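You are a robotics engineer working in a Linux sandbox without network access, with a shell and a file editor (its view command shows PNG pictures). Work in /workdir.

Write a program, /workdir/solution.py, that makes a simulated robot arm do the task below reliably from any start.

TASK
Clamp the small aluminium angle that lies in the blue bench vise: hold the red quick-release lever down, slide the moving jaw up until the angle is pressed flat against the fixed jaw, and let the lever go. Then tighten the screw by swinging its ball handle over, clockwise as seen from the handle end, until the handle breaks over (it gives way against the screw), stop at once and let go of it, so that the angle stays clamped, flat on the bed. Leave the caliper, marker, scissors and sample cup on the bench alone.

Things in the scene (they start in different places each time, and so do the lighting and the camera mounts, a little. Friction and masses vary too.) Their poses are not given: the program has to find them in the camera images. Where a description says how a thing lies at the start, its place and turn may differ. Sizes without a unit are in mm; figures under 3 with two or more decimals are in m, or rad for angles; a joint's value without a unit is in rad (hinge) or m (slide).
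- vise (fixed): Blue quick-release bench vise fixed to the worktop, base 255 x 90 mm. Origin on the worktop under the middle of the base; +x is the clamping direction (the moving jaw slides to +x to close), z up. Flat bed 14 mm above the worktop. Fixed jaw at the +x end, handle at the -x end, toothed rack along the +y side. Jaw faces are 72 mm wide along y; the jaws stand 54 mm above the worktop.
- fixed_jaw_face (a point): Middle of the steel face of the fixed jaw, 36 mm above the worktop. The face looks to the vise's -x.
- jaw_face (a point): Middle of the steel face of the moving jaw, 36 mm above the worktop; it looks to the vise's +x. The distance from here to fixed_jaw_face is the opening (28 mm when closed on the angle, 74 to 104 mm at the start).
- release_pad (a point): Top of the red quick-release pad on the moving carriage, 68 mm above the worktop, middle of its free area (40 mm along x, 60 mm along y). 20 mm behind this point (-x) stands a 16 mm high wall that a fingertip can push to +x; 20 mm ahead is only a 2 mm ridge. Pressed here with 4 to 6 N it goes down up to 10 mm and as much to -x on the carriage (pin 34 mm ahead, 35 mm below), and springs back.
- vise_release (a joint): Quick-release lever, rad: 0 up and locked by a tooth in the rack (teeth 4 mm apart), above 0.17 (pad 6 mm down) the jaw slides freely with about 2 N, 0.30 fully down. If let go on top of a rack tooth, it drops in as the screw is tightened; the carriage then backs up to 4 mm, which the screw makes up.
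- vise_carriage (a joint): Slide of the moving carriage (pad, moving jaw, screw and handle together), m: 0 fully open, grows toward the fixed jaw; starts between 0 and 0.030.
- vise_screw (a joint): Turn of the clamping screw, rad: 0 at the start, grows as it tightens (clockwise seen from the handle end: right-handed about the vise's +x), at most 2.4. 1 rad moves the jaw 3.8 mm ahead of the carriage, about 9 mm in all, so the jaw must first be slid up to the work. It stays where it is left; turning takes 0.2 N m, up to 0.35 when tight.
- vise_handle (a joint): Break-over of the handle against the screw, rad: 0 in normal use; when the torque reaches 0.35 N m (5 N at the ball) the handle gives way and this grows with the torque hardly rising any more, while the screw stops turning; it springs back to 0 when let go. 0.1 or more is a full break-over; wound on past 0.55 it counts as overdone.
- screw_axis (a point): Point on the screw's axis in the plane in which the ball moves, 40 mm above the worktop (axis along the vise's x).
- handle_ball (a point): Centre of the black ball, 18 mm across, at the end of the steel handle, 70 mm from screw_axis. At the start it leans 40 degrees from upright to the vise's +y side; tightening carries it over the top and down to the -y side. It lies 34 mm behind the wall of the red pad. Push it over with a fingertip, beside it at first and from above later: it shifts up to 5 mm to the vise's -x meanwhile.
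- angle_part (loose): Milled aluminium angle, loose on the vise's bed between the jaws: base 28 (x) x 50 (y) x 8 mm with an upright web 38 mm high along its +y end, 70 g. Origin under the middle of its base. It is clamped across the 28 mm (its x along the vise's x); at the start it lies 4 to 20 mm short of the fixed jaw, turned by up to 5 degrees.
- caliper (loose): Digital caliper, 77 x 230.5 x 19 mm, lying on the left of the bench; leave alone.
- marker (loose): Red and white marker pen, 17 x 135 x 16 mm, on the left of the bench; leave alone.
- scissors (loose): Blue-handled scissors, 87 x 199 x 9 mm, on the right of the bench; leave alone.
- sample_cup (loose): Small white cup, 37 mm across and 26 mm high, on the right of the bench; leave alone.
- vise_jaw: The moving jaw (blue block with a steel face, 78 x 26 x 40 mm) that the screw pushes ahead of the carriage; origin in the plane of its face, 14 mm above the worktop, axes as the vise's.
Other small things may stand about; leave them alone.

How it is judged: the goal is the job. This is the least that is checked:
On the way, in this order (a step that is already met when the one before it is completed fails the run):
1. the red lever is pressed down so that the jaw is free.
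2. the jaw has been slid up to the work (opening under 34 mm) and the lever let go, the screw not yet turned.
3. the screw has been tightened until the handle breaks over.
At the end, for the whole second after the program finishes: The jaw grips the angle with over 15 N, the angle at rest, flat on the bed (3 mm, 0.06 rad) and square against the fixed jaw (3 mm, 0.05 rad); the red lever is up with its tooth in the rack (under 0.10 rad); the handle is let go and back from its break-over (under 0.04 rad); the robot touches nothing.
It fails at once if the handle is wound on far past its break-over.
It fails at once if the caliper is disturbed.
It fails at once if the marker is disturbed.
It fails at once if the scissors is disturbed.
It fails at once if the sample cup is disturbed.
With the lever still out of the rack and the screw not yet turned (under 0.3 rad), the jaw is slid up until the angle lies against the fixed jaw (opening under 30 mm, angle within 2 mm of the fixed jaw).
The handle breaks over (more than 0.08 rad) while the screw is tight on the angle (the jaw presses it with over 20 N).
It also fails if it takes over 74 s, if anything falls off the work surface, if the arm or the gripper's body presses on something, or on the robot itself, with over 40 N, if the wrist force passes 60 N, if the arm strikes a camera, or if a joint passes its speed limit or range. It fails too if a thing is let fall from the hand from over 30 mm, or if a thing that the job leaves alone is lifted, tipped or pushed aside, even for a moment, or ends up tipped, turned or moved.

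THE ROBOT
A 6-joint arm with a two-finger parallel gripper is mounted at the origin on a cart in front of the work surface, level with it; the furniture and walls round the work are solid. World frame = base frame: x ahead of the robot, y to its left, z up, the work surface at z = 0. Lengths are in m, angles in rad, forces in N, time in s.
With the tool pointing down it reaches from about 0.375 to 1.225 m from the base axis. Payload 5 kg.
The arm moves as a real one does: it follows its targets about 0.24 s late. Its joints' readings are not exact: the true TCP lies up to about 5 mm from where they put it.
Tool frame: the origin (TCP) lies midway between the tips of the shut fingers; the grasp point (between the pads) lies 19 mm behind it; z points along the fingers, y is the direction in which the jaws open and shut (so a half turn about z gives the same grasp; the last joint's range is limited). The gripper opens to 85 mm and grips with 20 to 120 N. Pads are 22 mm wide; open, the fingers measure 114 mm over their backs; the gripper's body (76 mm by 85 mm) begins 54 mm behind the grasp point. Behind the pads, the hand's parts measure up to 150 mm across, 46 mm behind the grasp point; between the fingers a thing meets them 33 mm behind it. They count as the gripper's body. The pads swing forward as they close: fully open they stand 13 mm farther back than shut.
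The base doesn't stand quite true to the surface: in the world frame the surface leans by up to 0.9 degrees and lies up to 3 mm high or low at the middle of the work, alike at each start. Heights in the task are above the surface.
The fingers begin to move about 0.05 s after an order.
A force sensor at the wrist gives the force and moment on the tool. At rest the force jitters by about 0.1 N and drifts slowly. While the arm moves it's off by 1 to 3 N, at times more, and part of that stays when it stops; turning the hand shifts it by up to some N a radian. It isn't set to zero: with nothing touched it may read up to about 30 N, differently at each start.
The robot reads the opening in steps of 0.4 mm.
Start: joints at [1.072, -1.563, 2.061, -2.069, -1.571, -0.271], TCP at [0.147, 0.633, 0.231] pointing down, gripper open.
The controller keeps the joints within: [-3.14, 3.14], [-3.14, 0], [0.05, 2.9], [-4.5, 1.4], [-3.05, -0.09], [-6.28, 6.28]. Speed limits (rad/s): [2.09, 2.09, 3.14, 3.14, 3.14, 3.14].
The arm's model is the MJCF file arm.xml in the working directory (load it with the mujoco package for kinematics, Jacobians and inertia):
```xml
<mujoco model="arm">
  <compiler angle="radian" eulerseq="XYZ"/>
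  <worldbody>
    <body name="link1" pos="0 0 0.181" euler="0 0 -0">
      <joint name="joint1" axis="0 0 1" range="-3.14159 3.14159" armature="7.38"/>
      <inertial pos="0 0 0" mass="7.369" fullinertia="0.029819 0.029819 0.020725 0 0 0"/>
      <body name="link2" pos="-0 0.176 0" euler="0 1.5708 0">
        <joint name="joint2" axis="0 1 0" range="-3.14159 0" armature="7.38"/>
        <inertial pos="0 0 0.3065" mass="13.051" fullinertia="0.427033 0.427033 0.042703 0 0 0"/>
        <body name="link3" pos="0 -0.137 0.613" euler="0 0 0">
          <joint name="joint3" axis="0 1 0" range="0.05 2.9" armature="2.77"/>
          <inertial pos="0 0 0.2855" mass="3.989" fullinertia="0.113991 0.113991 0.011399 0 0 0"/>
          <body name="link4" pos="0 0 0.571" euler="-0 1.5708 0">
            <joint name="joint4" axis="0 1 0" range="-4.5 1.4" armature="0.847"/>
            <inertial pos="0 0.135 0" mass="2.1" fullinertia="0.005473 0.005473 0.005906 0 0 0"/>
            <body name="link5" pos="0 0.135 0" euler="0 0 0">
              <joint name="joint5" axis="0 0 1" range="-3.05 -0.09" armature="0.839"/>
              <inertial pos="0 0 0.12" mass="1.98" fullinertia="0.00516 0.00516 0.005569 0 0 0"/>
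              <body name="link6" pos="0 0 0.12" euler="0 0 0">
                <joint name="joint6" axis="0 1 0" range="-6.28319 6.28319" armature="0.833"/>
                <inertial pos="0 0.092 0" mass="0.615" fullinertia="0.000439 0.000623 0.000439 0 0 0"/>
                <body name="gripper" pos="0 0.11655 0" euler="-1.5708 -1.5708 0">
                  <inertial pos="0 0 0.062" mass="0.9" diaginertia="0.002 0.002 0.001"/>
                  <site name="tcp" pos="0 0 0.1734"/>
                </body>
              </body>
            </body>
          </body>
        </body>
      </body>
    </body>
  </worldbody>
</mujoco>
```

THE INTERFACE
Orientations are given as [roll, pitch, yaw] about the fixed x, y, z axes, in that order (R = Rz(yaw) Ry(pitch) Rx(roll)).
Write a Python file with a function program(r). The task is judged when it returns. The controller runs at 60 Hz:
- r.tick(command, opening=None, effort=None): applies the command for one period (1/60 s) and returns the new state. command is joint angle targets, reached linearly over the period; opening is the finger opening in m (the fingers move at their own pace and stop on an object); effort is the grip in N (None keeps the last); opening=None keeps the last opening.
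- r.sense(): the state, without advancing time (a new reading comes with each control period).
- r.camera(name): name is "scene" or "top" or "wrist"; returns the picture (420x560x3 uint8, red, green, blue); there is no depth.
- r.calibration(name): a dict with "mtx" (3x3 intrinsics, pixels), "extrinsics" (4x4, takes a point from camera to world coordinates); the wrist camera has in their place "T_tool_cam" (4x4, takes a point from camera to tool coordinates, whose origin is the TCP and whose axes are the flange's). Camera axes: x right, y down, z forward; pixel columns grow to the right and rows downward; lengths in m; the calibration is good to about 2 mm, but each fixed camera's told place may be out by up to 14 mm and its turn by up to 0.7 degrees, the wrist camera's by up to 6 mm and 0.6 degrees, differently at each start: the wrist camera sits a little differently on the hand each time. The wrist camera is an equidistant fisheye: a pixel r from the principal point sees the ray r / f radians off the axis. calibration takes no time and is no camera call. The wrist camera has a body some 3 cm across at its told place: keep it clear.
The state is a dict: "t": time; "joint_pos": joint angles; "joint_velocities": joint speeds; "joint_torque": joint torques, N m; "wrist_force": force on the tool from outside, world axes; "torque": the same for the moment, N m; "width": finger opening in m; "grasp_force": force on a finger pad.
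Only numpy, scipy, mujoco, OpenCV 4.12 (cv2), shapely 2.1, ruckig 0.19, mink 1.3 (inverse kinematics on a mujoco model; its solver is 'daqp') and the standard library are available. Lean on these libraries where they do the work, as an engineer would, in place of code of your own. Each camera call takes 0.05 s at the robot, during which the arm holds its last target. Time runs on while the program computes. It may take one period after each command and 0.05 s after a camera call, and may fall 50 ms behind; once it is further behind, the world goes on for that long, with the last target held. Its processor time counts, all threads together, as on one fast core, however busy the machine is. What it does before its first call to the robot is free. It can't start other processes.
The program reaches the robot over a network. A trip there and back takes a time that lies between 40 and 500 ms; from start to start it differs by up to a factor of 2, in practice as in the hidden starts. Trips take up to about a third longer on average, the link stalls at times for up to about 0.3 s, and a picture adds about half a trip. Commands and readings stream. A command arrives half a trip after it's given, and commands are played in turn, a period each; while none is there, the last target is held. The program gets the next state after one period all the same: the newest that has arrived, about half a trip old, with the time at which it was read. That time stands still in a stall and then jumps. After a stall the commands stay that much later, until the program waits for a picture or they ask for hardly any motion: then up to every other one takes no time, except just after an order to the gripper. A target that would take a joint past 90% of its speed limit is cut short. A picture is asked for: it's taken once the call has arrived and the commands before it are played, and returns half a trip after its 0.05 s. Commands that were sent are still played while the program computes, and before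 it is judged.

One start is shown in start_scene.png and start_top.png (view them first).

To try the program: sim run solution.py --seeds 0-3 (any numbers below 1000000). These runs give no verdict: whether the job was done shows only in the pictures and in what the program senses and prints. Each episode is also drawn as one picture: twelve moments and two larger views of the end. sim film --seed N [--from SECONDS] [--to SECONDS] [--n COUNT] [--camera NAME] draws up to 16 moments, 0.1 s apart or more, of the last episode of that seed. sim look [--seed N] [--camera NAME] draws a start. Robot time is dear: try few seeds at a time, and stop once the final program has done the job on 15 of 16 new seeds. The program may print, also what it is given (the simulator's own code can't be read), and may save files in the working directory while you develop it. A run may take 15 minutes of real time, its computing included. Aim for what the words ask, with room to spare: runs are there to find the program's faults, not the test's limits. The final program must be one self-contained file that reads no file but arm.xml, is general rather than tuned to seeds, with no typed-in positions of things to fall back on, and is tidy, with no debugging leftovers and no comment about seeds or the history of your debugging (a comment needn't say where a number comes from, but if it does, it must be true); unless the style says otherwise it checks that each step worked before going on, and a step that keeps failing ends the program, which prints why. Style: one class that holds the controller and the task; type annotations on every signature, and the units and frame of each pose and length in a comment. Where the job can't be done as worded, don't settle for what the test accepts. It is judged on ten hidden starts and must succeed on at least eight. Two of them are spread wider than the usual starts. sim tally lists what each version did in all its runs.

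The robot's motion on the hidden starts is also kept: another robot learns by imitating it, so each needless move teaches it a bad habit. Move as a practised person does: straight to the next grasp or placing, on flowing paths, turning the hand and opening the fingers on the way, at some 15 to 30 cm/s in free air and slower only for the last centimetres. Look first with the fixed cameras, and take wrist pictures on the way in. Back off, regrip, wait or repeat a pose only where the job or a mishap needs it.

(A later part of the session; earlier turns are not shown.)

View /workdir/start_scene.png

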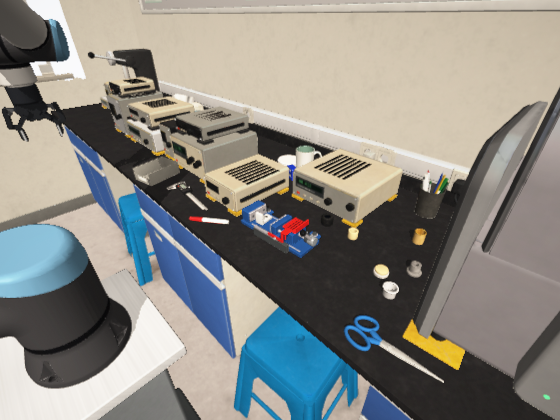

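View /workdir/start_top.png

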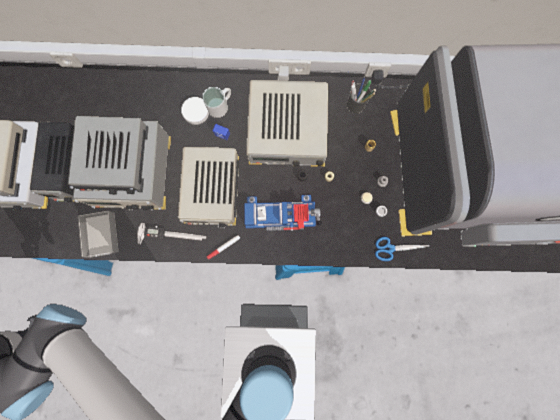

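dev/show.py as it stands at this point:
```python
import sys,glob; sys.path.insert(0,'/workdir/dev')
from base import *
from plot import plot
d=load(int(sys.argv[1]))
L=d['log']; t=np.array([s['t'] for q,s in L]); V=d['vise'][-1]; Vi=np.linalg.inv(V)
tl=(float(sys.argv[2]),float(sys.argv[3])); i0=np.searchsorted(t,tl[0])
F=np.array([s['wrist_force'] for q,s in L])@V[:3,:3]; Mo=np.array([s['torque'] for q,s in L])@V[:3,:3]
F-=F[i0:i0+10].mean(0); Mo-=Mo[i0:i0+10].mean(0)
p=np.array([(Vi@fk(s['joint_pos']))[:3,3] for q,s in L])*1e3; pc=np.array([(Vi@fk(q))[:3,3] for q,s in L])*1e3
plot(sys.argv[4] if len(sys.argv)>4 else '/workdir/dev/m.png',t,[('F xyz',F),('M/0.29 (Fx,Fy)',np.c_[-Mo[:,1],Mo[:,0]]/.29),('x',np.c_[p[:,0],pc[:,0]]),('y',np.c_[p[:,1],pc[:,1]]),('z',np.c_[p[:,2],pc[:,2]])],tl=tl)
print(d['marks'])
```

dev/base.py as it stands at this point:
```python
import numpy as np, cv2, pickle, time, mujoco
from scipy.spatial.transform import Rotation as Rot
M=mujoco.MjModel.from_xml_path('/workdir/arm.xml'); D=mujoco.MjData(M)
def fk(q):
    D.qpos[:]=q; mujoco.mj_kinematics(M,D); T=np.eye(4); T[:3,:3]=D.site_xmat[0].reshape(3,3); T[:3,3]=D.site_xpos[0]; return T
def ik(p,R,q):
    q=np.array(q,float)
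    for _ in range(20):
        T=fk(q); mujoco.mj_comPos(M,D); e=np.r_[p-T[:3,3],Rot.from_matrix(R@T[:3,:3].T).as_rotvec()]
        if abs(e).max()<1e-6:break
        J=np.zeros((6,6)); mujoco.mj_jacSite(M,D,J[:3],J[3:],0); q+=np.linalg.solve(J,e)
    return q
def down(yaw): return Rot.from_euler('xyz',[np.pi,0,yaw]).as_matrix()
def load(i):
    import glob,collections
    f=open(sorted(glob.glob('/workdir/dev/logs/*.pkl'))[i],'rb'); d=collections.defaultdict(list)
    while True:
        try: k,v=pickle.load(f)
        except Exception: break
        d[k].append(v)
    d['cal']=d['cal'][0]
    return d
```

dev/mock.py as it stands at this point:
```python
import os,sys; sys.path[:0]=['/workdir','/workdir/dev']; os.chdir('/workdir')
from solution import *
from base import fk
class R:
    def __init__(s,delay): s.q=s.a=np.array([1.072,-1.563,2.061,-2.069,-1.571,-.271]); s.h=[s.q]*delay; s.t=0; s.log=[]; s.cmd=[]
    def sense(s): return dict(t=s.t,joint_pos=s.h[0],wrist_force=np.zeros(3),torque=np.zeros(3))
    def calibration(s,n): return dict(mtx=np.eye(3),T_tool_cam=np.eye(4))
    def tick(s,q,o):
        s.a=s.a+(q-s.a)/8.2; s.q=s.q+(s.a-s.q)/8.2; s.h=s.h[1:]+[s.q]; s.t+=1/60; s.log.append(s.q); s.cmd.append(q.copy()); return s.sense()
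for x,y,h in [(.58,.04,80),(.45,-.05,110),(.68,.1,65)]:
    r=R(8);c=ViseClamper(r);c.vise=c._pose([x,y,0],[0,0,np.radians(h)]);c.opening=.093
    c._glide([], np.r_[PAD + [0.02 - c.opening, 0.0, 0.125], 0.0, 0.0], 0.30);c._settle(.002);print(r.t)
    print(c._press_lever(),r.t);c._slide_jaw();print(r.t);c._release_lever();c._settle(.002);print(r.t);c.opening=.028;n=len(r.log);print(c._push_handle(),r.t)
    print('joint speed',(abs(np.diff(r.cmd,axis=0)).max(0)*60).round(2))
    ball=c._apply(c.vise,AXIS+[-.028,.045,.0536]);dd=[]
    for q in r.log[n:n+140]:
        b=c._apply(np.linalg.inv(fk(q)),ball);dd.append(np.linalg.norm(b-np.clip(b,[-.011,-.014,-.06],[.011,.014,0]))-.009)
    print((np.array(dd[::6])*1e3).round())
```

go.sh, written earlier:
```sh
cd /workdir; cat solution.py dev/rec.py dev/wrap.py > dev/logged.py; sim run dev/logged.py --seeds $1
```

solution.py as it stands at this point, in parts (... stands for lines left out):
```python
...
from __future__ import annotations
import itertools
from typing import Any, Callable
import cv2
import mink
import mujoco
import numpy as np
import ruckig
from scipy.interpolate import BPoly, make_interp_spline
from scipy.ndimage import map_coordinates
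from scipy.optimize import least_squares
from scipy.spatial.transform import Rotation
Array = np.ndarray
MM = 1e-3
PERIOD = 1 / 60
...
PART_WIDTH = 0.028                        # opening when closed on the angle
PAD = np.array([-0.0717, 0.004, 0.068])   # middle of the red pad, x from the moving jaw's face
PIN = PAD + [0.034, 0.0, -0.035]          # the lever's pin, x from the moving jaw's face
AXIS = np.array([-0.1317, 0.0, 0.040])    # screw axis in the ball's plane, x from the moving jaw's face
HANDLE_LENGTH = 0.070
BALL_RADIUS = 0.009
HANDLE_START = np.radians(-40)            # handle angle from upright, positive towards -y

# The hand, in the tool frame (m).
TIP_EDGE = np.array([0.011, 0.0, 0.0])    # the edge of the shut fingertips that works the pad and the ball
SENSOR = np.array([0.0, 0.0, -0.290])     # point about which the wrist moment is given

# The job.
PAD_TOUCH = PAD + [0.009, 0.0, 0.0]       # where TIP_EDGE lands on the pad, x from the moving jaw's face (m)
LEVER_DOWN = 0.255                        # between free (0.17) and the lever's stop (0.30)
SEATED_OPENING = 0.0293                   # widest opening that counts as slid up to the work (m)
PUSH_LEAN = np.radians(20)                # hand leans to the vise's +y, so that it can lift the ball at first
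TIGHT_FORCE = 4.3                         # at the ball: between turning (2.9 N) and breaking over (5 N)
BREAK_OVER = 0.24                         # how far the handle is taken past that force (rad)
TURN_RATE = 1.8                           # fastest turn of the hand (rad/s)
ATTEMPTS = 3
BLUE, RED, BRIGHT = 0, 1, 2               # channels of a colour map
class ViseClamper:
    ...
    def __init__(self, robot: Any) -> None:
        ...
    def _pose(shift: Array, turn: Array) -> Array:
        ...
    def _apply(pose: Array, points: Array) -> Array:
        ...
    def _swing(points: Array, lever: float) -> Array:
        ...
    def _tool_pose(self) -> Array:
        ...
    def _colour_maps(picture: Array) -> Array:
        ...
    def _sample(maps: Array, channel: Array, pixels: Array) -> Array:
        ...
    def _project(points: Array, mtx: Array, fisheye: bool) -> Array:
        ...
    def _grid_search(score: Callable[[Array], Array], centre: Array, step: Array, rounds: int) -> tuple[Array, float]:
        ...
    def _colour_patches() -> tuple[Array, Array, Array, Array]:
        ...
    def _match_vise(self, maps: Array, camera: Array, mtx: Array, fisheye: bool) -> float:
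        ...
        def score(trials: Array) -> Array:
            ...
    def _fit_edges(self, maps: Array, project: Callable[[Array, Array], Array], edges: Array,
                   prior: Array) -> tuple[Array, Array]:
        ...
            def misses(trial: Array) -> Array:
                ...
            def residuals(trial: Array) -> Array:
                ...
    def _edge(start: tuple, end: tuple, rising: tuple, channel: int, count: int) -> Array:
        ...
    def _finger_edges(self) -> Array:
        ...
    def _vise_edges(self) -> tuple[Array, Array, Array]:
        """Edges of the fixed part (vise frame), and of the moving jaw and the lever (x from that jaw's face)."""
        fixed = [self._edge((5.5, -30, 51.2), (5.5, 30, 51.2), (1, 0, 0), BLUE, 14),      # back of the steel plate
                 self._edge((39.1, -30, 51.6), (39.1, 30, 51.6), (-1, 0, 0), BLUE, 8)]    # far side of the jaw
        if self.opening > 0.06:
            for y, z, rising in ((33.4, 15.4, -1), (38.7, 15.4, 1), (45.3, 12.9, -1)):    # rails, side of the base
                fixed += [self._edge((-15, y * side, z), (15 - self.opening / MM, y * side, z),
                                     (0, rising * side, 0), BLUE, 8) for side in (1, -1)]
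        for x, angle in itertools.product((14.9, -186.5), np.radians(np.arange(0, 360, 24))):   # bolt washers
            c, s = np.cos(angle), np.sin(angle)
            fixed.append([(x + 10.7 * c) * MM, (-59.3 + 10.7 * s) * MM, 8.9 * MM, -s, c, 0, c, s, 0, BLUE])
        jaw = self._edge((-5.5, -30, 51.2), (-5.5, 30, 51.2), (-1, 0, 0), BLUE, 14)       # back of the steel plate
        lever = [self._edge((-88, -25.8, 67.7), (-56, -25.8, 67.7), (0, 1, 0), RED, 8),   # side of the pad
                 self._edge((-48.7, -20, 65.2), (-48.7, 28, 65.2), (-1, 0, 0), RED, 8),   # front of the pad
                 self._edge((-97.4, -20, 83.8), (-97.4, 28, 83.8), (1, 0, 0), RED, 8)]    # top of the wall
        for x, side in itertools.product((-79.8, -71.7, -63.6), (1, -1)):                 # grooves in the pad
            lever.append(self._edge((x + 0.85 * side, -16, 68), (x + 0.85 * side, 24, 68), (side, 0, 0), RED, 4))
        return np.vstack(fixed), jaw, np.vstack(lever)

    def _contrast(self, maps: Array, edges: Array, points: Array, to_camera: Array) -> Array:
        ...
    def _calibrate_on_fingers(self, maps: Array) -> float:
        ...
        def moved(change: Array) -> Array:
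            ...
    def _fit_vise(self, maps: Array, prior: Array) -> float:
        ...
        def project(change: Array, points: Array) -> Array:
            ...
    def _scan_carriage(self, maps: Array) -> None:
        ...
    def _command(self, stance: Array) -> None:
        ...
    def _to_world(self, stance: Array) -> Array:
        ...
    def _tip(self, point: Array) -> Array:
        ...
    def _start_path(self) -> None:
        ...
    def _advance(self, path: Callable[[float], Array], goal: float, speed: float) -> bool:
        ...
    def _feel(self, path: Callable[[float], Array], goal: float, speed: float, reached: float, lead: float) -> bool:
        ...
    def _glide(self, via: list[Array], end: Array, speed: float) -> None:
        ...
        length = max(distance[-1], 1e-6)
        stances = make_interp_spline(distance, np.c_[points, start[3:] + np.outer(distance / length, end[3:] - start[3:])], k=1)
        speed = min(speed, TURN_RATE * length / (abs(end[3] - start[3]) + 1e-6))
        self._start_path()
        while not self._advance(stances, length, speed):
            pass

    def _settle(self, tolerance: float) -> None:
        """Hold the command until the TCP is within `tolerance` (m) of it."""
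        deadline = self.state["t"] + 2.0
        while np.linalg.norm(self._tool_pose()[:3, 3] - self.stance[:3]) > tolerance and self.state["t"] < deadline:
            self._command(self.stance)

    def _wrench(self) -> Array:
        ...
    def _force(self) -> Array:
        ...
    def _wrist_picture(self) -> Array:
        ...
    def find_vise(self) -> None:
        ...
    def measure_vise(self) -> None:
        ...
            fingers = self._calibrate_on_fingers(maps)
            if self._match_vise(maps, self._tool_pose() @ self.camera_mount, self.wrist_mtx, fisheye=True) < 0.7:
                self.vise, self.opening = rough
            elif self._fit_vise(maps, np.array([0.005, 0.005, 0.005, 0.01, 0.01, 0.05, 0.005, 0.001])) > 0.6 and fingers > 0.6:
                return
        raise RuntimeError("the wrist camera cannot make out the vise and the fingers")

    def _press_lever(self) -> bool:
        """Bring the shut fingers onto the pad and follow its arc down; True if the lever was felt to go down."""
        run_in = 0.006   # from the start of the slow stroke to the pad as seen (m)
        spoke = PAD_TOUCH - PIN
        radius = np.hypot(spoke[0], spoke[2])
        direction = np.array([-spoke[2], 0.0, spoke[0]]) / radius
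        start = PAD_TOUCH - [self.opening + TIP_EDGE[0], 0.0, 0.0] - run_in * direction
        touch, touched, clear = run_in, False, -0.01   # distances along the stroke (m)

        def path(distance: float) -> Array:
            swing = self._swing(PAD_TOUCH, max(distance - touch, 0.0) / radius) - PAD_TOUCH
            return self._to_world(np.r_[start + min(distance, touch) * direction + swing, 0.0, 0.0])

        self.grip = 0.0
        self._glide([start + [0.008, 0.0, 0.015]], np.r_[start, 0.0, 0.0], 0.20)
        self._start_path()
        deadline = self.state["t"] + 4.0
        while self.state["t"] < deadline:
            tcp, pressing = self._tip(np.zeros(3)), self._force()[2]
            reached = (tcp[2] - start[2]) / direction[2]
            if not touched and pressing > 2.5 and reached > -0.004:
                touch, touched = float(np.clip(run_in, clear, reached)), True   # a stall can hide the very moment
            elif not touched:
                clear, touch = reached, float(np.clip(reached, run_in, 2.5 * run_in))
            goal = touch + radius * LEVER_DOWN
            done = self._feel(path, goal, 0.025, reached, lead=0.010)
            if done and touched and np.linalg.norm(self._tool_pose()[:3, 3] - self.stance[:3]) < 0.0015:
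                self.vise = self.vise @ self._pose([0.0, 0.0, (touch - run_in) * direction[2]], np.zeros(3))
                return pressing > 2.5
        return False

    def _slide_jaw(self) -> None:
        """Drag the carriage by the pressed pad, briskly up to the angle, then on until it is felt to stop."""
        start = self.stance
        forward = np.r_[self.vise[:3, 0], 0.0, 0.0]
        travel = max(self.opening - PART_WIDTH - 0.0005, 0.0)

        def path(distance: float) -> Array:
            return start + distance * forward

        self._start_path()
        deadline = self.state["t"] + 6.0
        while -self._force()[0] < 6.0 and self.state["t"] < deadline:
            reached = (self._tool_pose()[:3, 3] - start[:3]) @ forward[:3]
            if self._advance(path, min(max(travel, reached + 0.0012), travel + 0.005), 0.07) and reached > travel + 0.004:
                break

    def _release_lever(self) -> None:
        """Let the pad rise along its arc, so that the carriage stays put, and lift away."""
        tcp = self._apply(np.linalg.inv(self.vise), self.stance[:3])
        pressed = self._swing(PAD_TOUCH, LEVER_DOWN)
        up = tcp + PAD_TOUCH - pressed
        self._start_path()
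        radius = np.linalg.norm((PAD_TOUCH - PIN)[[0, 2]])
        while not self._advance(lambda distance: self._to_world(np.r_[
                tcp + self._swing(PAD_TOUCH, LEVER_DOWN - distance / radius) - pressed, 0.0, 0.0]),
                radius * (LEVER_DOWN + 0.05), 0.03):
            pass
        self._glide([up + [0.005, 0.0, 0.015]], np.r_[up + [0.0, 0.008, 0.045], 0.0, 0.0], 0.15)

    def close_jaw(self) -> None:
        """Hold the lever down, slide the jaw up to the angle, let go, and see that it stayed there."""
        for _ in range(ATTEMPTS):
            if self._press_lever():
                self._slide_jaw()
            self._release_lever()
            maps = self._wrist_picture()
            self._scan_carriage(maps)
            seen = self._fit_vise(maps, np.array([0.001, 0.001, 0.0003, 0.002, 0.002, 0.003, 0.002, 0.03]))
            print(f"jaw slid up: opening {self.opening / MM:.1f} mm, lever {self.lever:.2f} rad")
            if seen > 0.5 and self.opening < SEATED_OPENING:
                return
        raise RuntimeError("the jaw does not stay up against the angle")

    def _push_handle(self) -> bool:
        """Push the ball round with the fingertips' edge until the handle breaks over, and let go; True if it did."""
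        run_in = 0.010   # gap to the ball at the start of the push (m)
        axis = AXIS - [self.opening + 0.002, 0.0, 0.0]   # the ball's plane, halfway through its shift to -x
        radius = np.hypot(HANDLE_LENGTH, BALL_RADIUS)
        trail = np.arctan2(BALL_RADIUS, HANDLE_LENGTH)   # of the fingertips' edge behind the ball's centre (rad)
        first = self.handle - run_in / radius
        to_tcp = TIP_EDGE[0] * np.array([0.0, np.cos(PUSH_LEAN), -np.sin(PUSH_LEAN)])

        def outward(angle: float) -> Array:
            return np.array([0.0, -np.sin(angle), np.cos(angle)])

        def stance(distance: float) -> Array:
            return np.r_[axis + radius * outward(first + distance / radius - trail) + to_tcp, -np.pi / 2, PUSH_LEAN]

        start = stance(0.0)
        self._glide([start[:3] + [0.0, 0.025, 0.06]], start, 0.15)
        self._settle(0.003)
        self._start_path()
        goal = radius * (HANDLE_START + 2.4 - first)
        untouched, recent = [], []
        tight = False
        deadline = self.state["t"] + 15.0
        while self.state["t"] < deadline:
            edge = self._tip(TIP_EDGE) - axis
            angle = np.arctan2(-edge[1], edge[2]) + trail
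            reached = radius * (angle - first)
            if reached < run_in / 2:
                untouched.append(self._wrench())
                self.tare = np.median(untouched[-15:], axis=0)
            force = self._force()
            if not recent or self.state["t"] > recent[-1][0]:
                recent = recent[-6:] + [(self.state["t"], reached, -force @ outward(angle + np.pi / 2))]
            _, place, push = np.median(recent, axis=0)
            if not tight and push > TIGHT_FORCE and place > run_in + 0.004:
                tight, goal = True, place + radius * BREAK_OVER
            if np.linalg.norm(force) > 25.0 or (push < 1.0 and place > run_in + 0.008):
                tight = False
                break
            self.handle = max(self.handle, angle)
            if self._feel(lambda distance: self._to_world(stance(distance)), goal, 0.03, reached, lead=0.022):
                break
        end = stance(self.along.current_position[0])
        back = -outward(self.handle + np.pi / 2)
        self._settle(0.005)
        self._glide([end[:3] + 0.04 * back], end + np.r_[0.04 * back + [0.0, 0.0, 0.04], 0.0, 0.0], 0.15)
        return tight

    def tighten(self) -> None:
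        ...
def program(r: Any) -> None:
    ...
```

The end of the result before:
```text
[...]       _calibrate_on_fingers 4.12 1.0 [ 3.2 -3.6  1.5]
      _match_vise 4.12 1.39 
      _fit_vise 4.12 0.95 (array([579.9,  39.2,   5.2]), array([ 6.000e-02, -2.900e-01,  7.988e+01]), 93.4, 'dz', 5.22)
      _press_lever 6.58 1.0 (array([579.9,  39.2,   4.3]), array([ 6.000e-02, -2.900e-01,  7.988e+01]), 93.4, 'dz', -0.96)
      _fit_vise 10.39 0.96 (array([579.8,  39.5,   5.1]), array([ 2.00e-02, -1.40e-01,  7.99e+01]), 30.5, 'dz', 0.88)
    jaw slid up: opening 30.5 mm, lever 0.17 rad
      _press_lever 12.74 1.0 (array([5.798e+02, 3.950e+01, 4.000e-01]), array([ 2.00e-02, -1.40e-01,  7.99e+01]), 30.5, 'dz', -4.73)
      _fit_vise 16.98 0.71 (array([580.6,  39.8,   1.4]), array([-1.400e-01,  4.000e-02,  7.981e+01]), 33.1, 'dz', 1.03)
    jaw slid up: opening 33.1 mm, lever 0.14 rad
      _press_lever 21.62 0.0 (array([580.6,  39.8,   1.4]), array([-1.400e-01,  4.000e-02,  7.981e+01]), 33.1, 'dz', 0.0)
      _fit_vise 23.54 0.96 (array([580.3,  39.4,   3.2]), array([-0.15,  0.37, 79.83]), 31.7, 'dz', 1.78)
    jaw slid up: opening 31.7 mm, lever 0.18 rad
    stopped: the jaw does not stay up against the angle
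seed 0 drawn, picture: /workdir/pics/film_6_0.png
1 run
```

```bash
cd /workdir/dev; python show.py -1 4.2 11 m.png;  python show.py -1 10.4 24 m2.png
```

View /workdir/dev/m.png

View /workdir/dev/m2.png

```text
[('_match_vise', 0.0, 0.0), ('_calibrate_on_fingers', 4.125, 4.125), ('_match_vise', 4.125, 4.125), ('_fit_vise', 4.125, 4.125), ('_press_lever', 4.125, 6.5833), ('_slide_jaw', 6.5833, 8.5667), ('_release_lever', 8.5667, 9.7917), ('_fit_vise', 10.3917, 10.3917), ('_press_lever', 10.3917, 12.7417), ('_slide_jaw', 12.7417, 15.1917), ('_release_lever', 15.1917, 16.4), ('_fit_vise', 16.975, 16.975), ('_press_lever', 16.975, 21.625), ('_release_lever', 21.625, 22.8583), ('_fit_vise', 23.5417, 23.5417)]
[('_match_vise', 0.0, 0.0), ('_calibrate_on_fingers', 4.125, 4.125), ('_match_vise', 4.125, 4.125), ('_fit_vise', 4.125, 4.125), ('_press_lever', 4.125, 6.5833), ('_slide_jaw', 6.5833, 8.5667), ('_release_lever', 8.5667, 9.7917), ('_fit_vise', 10.3917, 10.3917), ('_press_lever', 10.3917, 12.7417), ('_slide_jaw', 12.7417, 15.1917), ('_release_lever', 15.1917, 16.4), ('_fit_vise', 16.975, 16.975), ('_press_lever', 16.975, 21.625), ('_release_lever', 21.625, 22.8583), ('_fit_vise', 23.5417, 23.5417)]
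```

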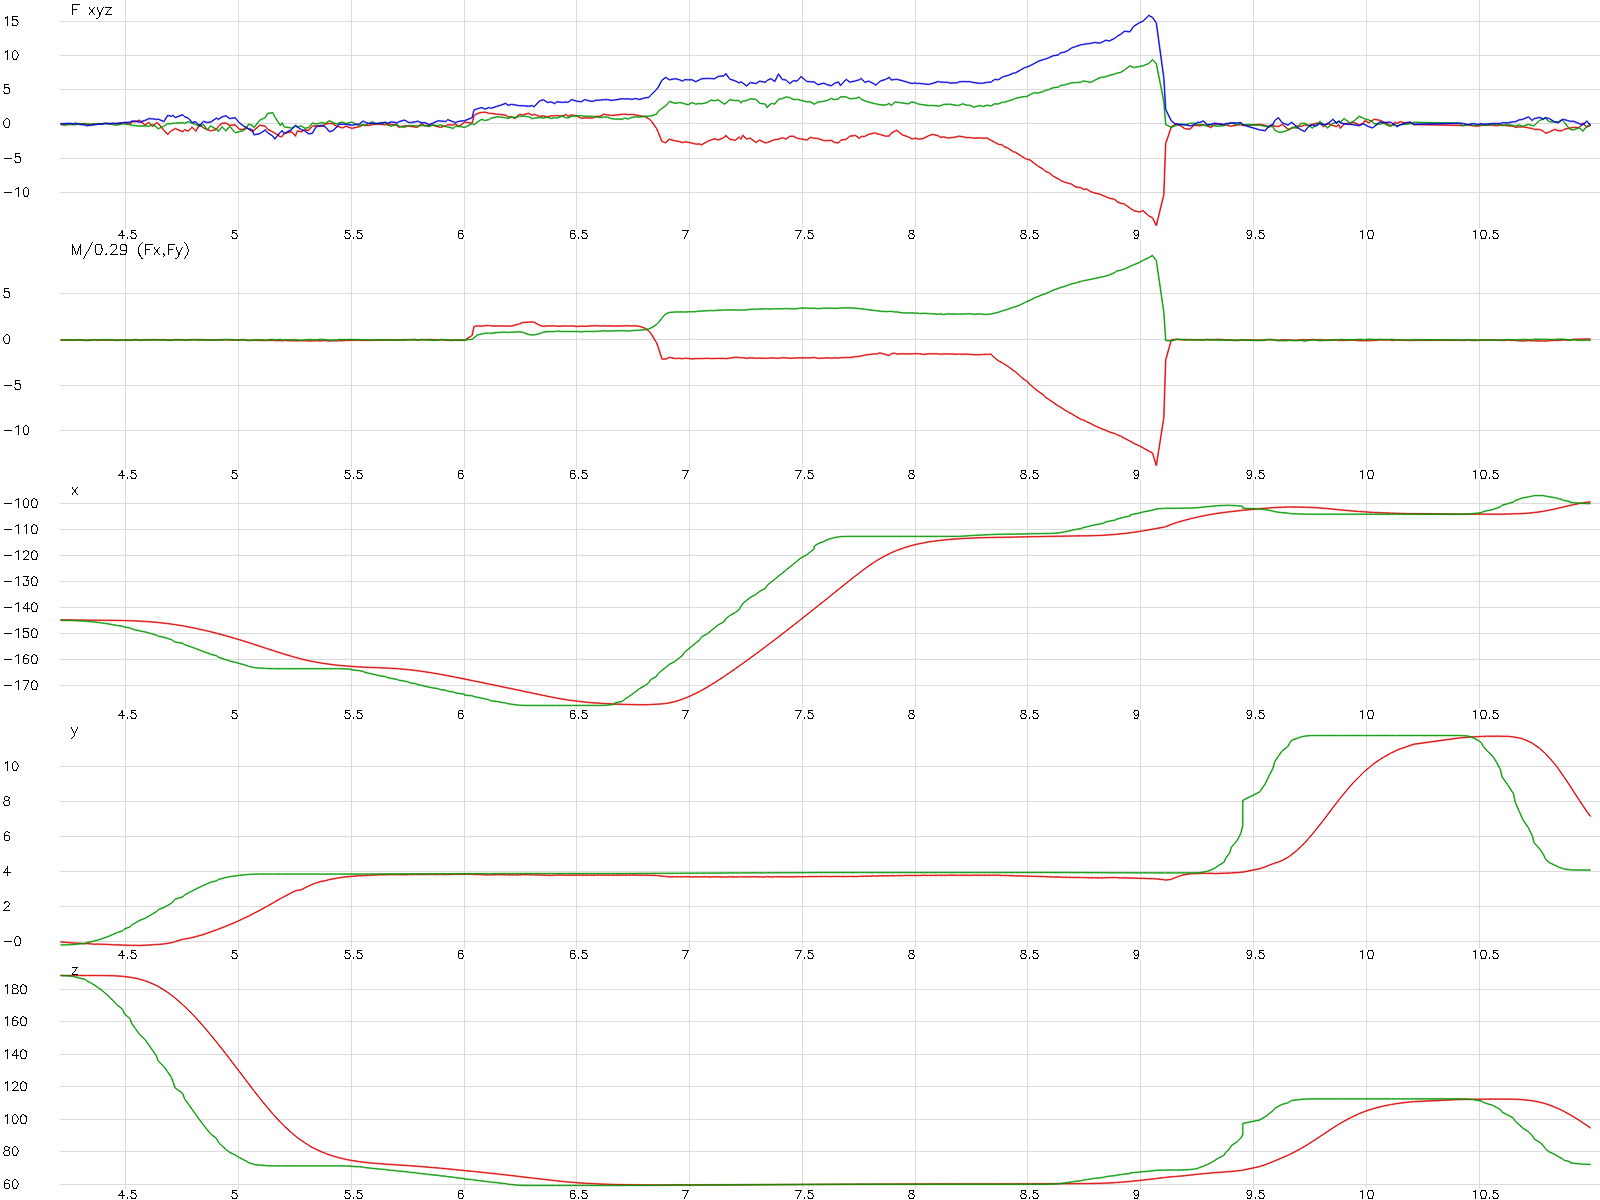

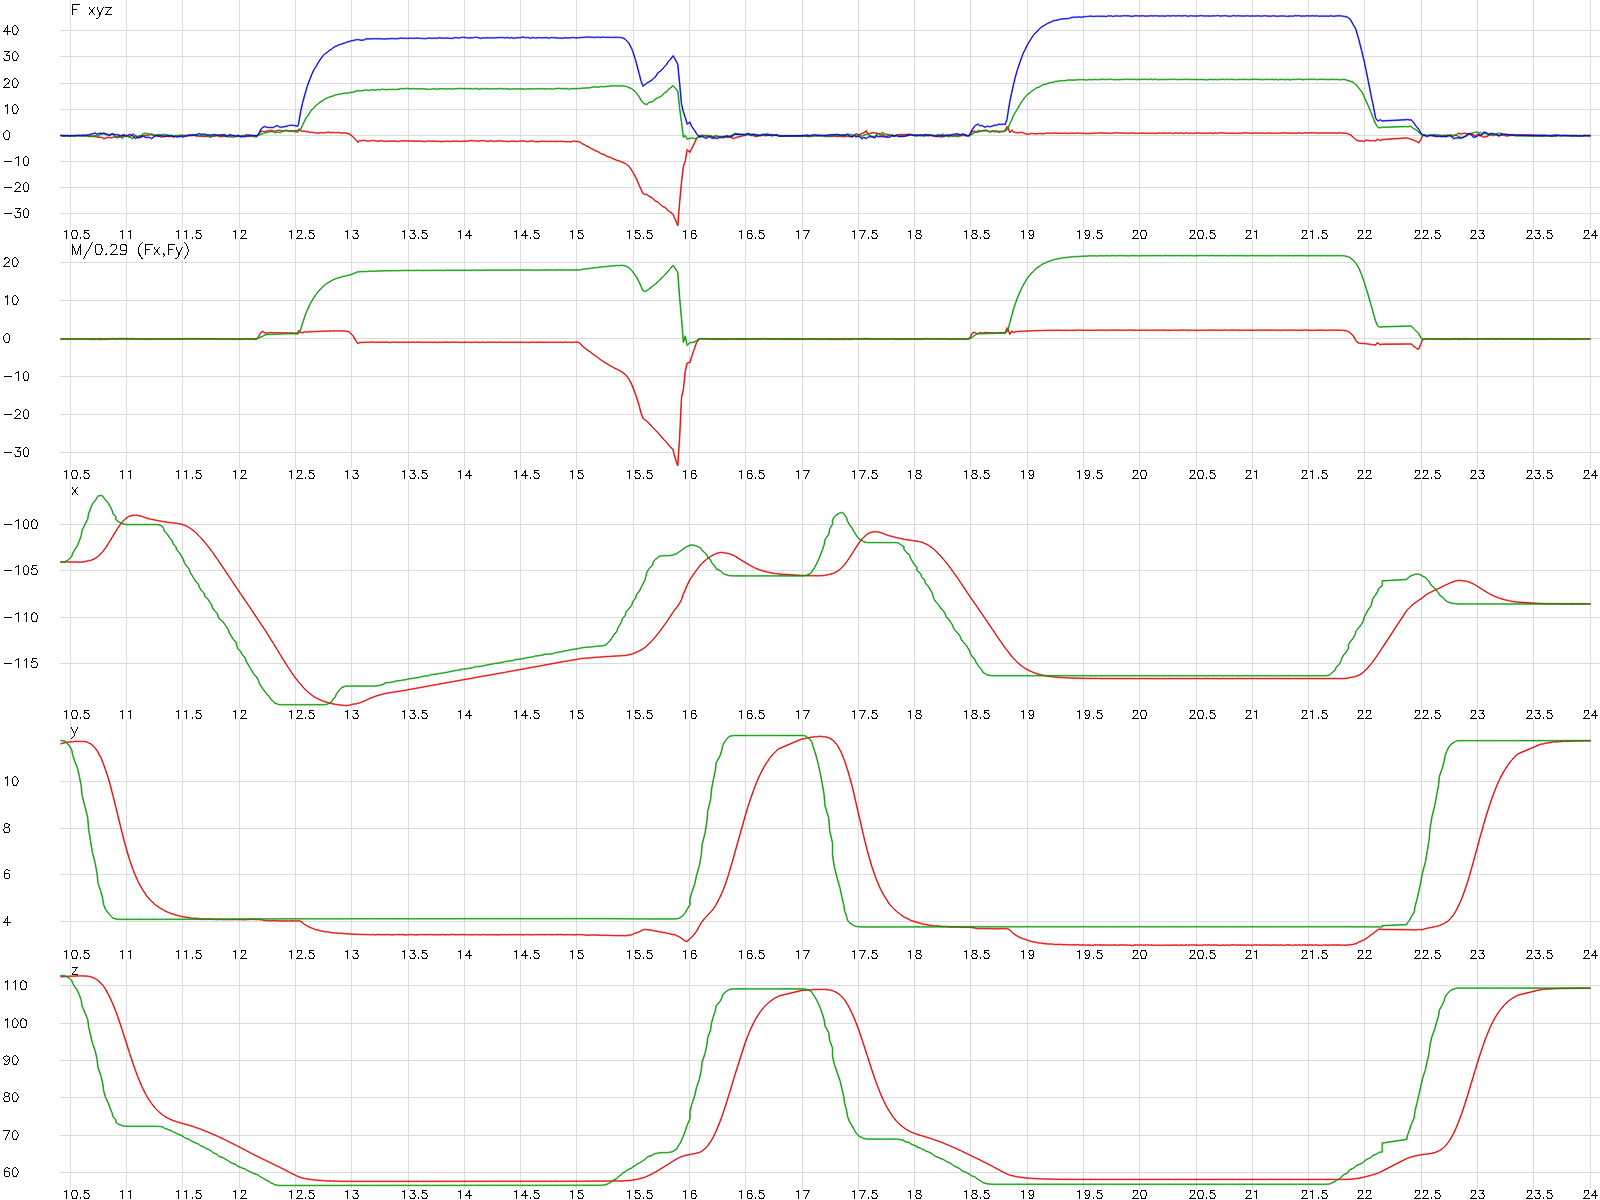

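```bash
cd /workdir/dev; cat > t3.py <<'E'
import os,sys; sys.path[:0]=['/workdir','/workdir/dev']; os.chdir('/workdir')
from solution import *
from base import load,fk
d=load(-1);P=d['pics'];K=d['cal']['wrist']['mtx'];C=ViseClamper
V=d['vise'][3]; mount=d['mount'][-1]; out=[]
for i in (1,2,3):
  row=[]
  for z in (.052,.022):
    xs,ys=np.meshgrid(np.arange(-50,15,.1),np.arange(25,-25,-.1))
    T=np.linalg.inv(fk(P[i][2]['joint_pos'])@mount)@V
    im=cv2.remap(P[i][1],C._project(C._apply(T,np.dstack([xs/1e3,ys/1e3,xs*0+z])),K,True).astype('f4'),None,cv2.INTER_CUBIC)
    for x in range(-50,15,5): cv2.line(im,((x+50)*10,0),((x+50)*10,60),(0,255,0)); cv2.putText(im,str(x),((x+50)*10+2,74),0,.5,(255,0,0))
    row.append(im[...,::-1])
  out.append(np.hstack(row))
cv2.imwrite('dev/m.png',np.vstack(out))
E
python t3.py
```

View /workdir/dev/m.png

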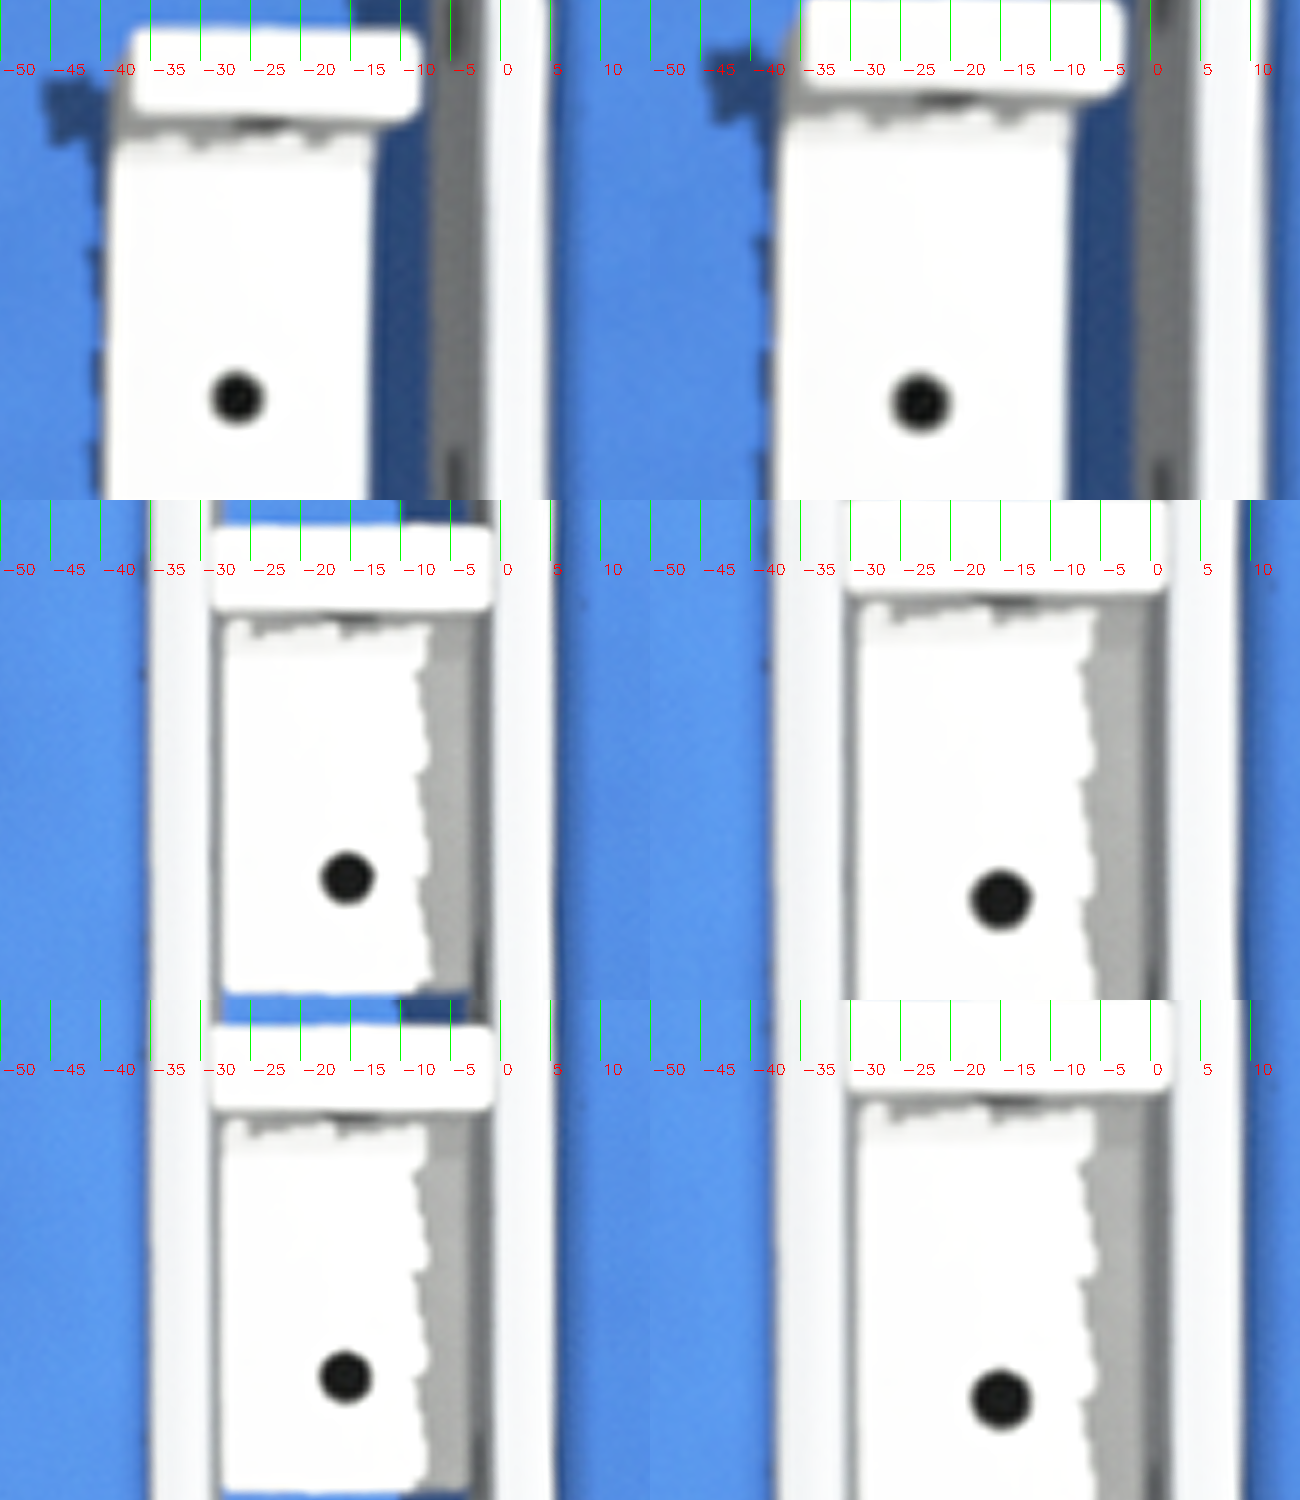

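```bash
cd /workdir; python - <<'E'
s=open('solution.py').read()
def rep(*a):
    global s
    for o,n in zip(a[::2],a[1::2]):
        assert o in s,o
        s=s.replace(o,n)
rep("-0.0717","-0.0728","-0.1317","-0.1328","(5.5, -30, 51.2), (5.5, 30","(6.6, -30, 51.2), (6.6, 30","(-5.5, -30, 51.2), (-5.5, 30","(-6.6, -30, 51.2), (-6.6, 30",
"39.1","40.2","(14.9, -186.5)","(16.0, -185.4)","-48.7","-49.8","-97.4","-98.5","(-79.8, -71.7, -63.6)","(-80.9, -72.8, -64.7)")
a=s.index("    def _press_lever"); b=s.index("    def close_jaw")
s=s[:a]+'''    def _press_lever(self) -> bool:
        """Bring the shut fingers onto the pad and follow its arc down; True if the lever was felt to go down."""
        run_in = 0.006   # from the start of the slow stroke to the pad as seen (m)
        at_rest = self._swing(PAD_TOUCH, self.lever)
        direction = np.cross(at_rest - PIN, [0.0, 1.0, 0.0]) / LEVER_RADIUS
        start = at_rest - [self.opening + TIP_EDGE[0], 0.0, 0.0] - run_in * direction
        clear, touch, touched = -run_in, run_in, False   # distances along the stroke (m)

        def path(distance: float) -> Array:
            swung = self._swing(PAD_TOUCH, self.lever + max(distance - touch, 0.0) / LEVER_RADIUS)
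            return self._to_world(np.r_[start + min(distance, touch) * direction + swung - at_rest, 0.0, 0.0])

        self.grip = 0.0
        self._glide([start + [0.008, 0.0, 0.015]], np.r_[start, 0.0, 0.0], 0.20)
        self._start_path()
        deadline = self.state["t"] + 4.0
        while self.state["t"] < deadline and np.linalg.norm(force := self._force()) < 20.0:
            reached = (self._tip(np.zeros(3))[2] - start[2]) / direction[2]
            if not touched and -force @ direction > 1.5 and reached > -0.003:
                touch, touched = float(np.clip(run_in, clear, reached)), True   # a stall can hide the very moment
            elif not touched:
                clear, touch = reached, float(np.clip(reached, run_in, 2.5 * run_in))
            goal = touch + LEVER_RADIUS * (LEVER_DOWN - self.lever)
            if self._feel(path, goal, 0.025, reached, lead=0.010) and self._lag() < 0.002:
                break
        else:
            return False
        if touched:   # what is left of the error in height lies in the camera's mount
            error = (touch - run_in) * direction[2]
            self.vise[2, 3] += error
            self.camera_mount[2, 3] -= error
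        return touched and force[2] > 1.5

    def _slide_jaw(self) -> None:
        """Drag the carriage by the pressed pad, briskly up to the angle, then on until it is felt to stop."""
        start = self.stance
        forward = np.r_[self.vise[:3, 0], 0.0, 0.0]
        travel = self.opening - PART_WIDTH + 0.001   # with what the pad and the arm give (m)
        self._start_path()
        deadline = self.state["t"] + 6.0
        while -self._force()[0] < 5.5 and self.state["t"] < deadline:
            reached = (self._tool_pose()[:3, 3] - start[:3]) @ forward[:3]
            goal = np.clip(reached + 0.0015, travel, travel + 0.005)
            self._advance(lambda distance: start + distance * forward, goal, 0.07)

    def _release_lever(self) -> None:
        """Let the pad rise along its arc, so that the carriage stays put while the push dies away, and lift off."""
        down = self._apply(np.linalg.inv(self.vise), self.stance[:3])

        def place(distance: float) -> Array:
            rise = self._swing(PAD_TOUCH, LEVER_DOWN - distance / LEVER_RADIUS) - self._swing(PAD_TOUCH, LEVER_DOWN)
            return down + rise * [0.8, 1.0, 1.0]

        stroke = LEVER_RADIUS * LEVER_DOWN
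        self._start_path()
        while not self._advance(lambda distance: self._to_world(np.r_[place(distance), 0.0, 0.0]), stroke, 0.04):
            pass
        up = place(stroke)
        self._glide([up + [0.005, 0.0, 0.010]], np.r_[up + [0.0, 0.012, 0.040], 0.0, 0.0], 0.15)

'''+s[b:]
rep("LEVER_DOWN = 0.255 ","LEVER_RADIUS = np.linalg.norm(PAD_TOUCH - PIN)\nLEVER_DOWN = 0.250 ",
'''    def _settle(self''','''    def _lag(self) -> float:
        """Distance from the measured TCP to the commanded one (m)."""
        return float(np.linalg.norm(self._tool_pose()[:3, 3] - self.stance[:3]))

    def _settle(self''',"while np.linalg.norm(self._tool_pose()[:3, 3] - self.stance[:3]) > tolerance","while self._lag() > tolerance",
"[0.001, 0.001, 0.0003, 0.002","[0.001, 0.001, 0.001, 0.002",
"[start[:3] + [0.0, 0.025, 0.06]]","[start[:3] + [0.045, 0.005, 0.05], start[:3] + [0.0, 0.022, 0.04]]")
open('solution.py','w').write(s)
E
python dev/mock.py | head -8 && bash dev/go.sh 0-0;  cd dev; python show.py -1 4.2 11 m.png;  python show.py -1 12 24 m2.png
```

View /workdir/dev/m2.png

```text
3.866666666666658
False 6.649999999999982
12.650000000000208
14.150000000000283
False 17.65000000000028
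joint speed [0.72 0.57 0.46 1.42 0.4  1.86]
[38. 38. 38. 37. 36. 31. 24. 17. 15. 12.  4.  3.  5.  7.  7.  8.  8.  7.
  6.  5.  3.  0. -2. -5.]
seed 0: ran (17.49 s, 0.1 s of it while the program computed)
  peaks (forces smoothed over 0.04 s; joint_speed as a share of its limit): {'wrist_N': 18.41, 'joint_speed': 0.51}
  printed:
    /workdir/dev/logs/1799215456600.pkl
      _match_vise 0.0 1.06 
      _calibrate_on_fingers 4.12 1.0 [ 3.1 -3.6  1.5]
      _match_vise 4.12 1.39 
      _fit_vise 4.12 0.95 (array([579.7,  38.1,   5.2]), array([ 2.00e-02, -2.80e-01,  7.99e+01]), 91.2, 'dz', 5.17)
      _press_lever 6.5 1.0 (array([579.7,  38.1,   5.3]), array([ 2.00e-02, -2.80e-01,  7.99e+01]), 91.2, 'dz', 0.0)
      _fit_vise 10.01 0.96 (array([579.4,  38.5,   6.1]), array([ 6.000e-02, -3.300e-01,  7.993e+01]), 28.0, 'dz', 0.83)
    jaw slid up: opening 28.0 mm, lever 0.16 rad
      _push_handle 15.18 1.0 
    handle broke over, 10 degrees past upright
seed 0 drawn, picture: /workdir/pics/film_7_0.png
1 run
[('_match_vise', 0.0, 0.0), ('_calibrate_on_fingers', 4.125, 4.125), ('_match_vise', 4.125, 4.125), ('_fit_vise', 4.125, 4.125), ('_press_lever', 4.125, 6.5), ('_slide_jaw', 6.5, 8.4083), ('_release_lever', 8.4083, 9.45), ('_fit_vise', 10.0083, 10.0083), ('_push_handle', 10.0083, 15.175)]
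[('_match_vise', 0.0, 0.0), ('_calibrate_on_fingers', 4.125, 4.125), ('_match_vise', 4.125, 4.125), ('_fit_vise', 4.125, 4.125), ('_press_lever', 4.125, 6.5), ('_slide_jaw', 6.5, 8.4083), ('_release_lever', 8.4083, 9.45), ('_fit_vise', 10.0083, 10.0083), ('_push_handle', 10.0083, 15.175)]
```

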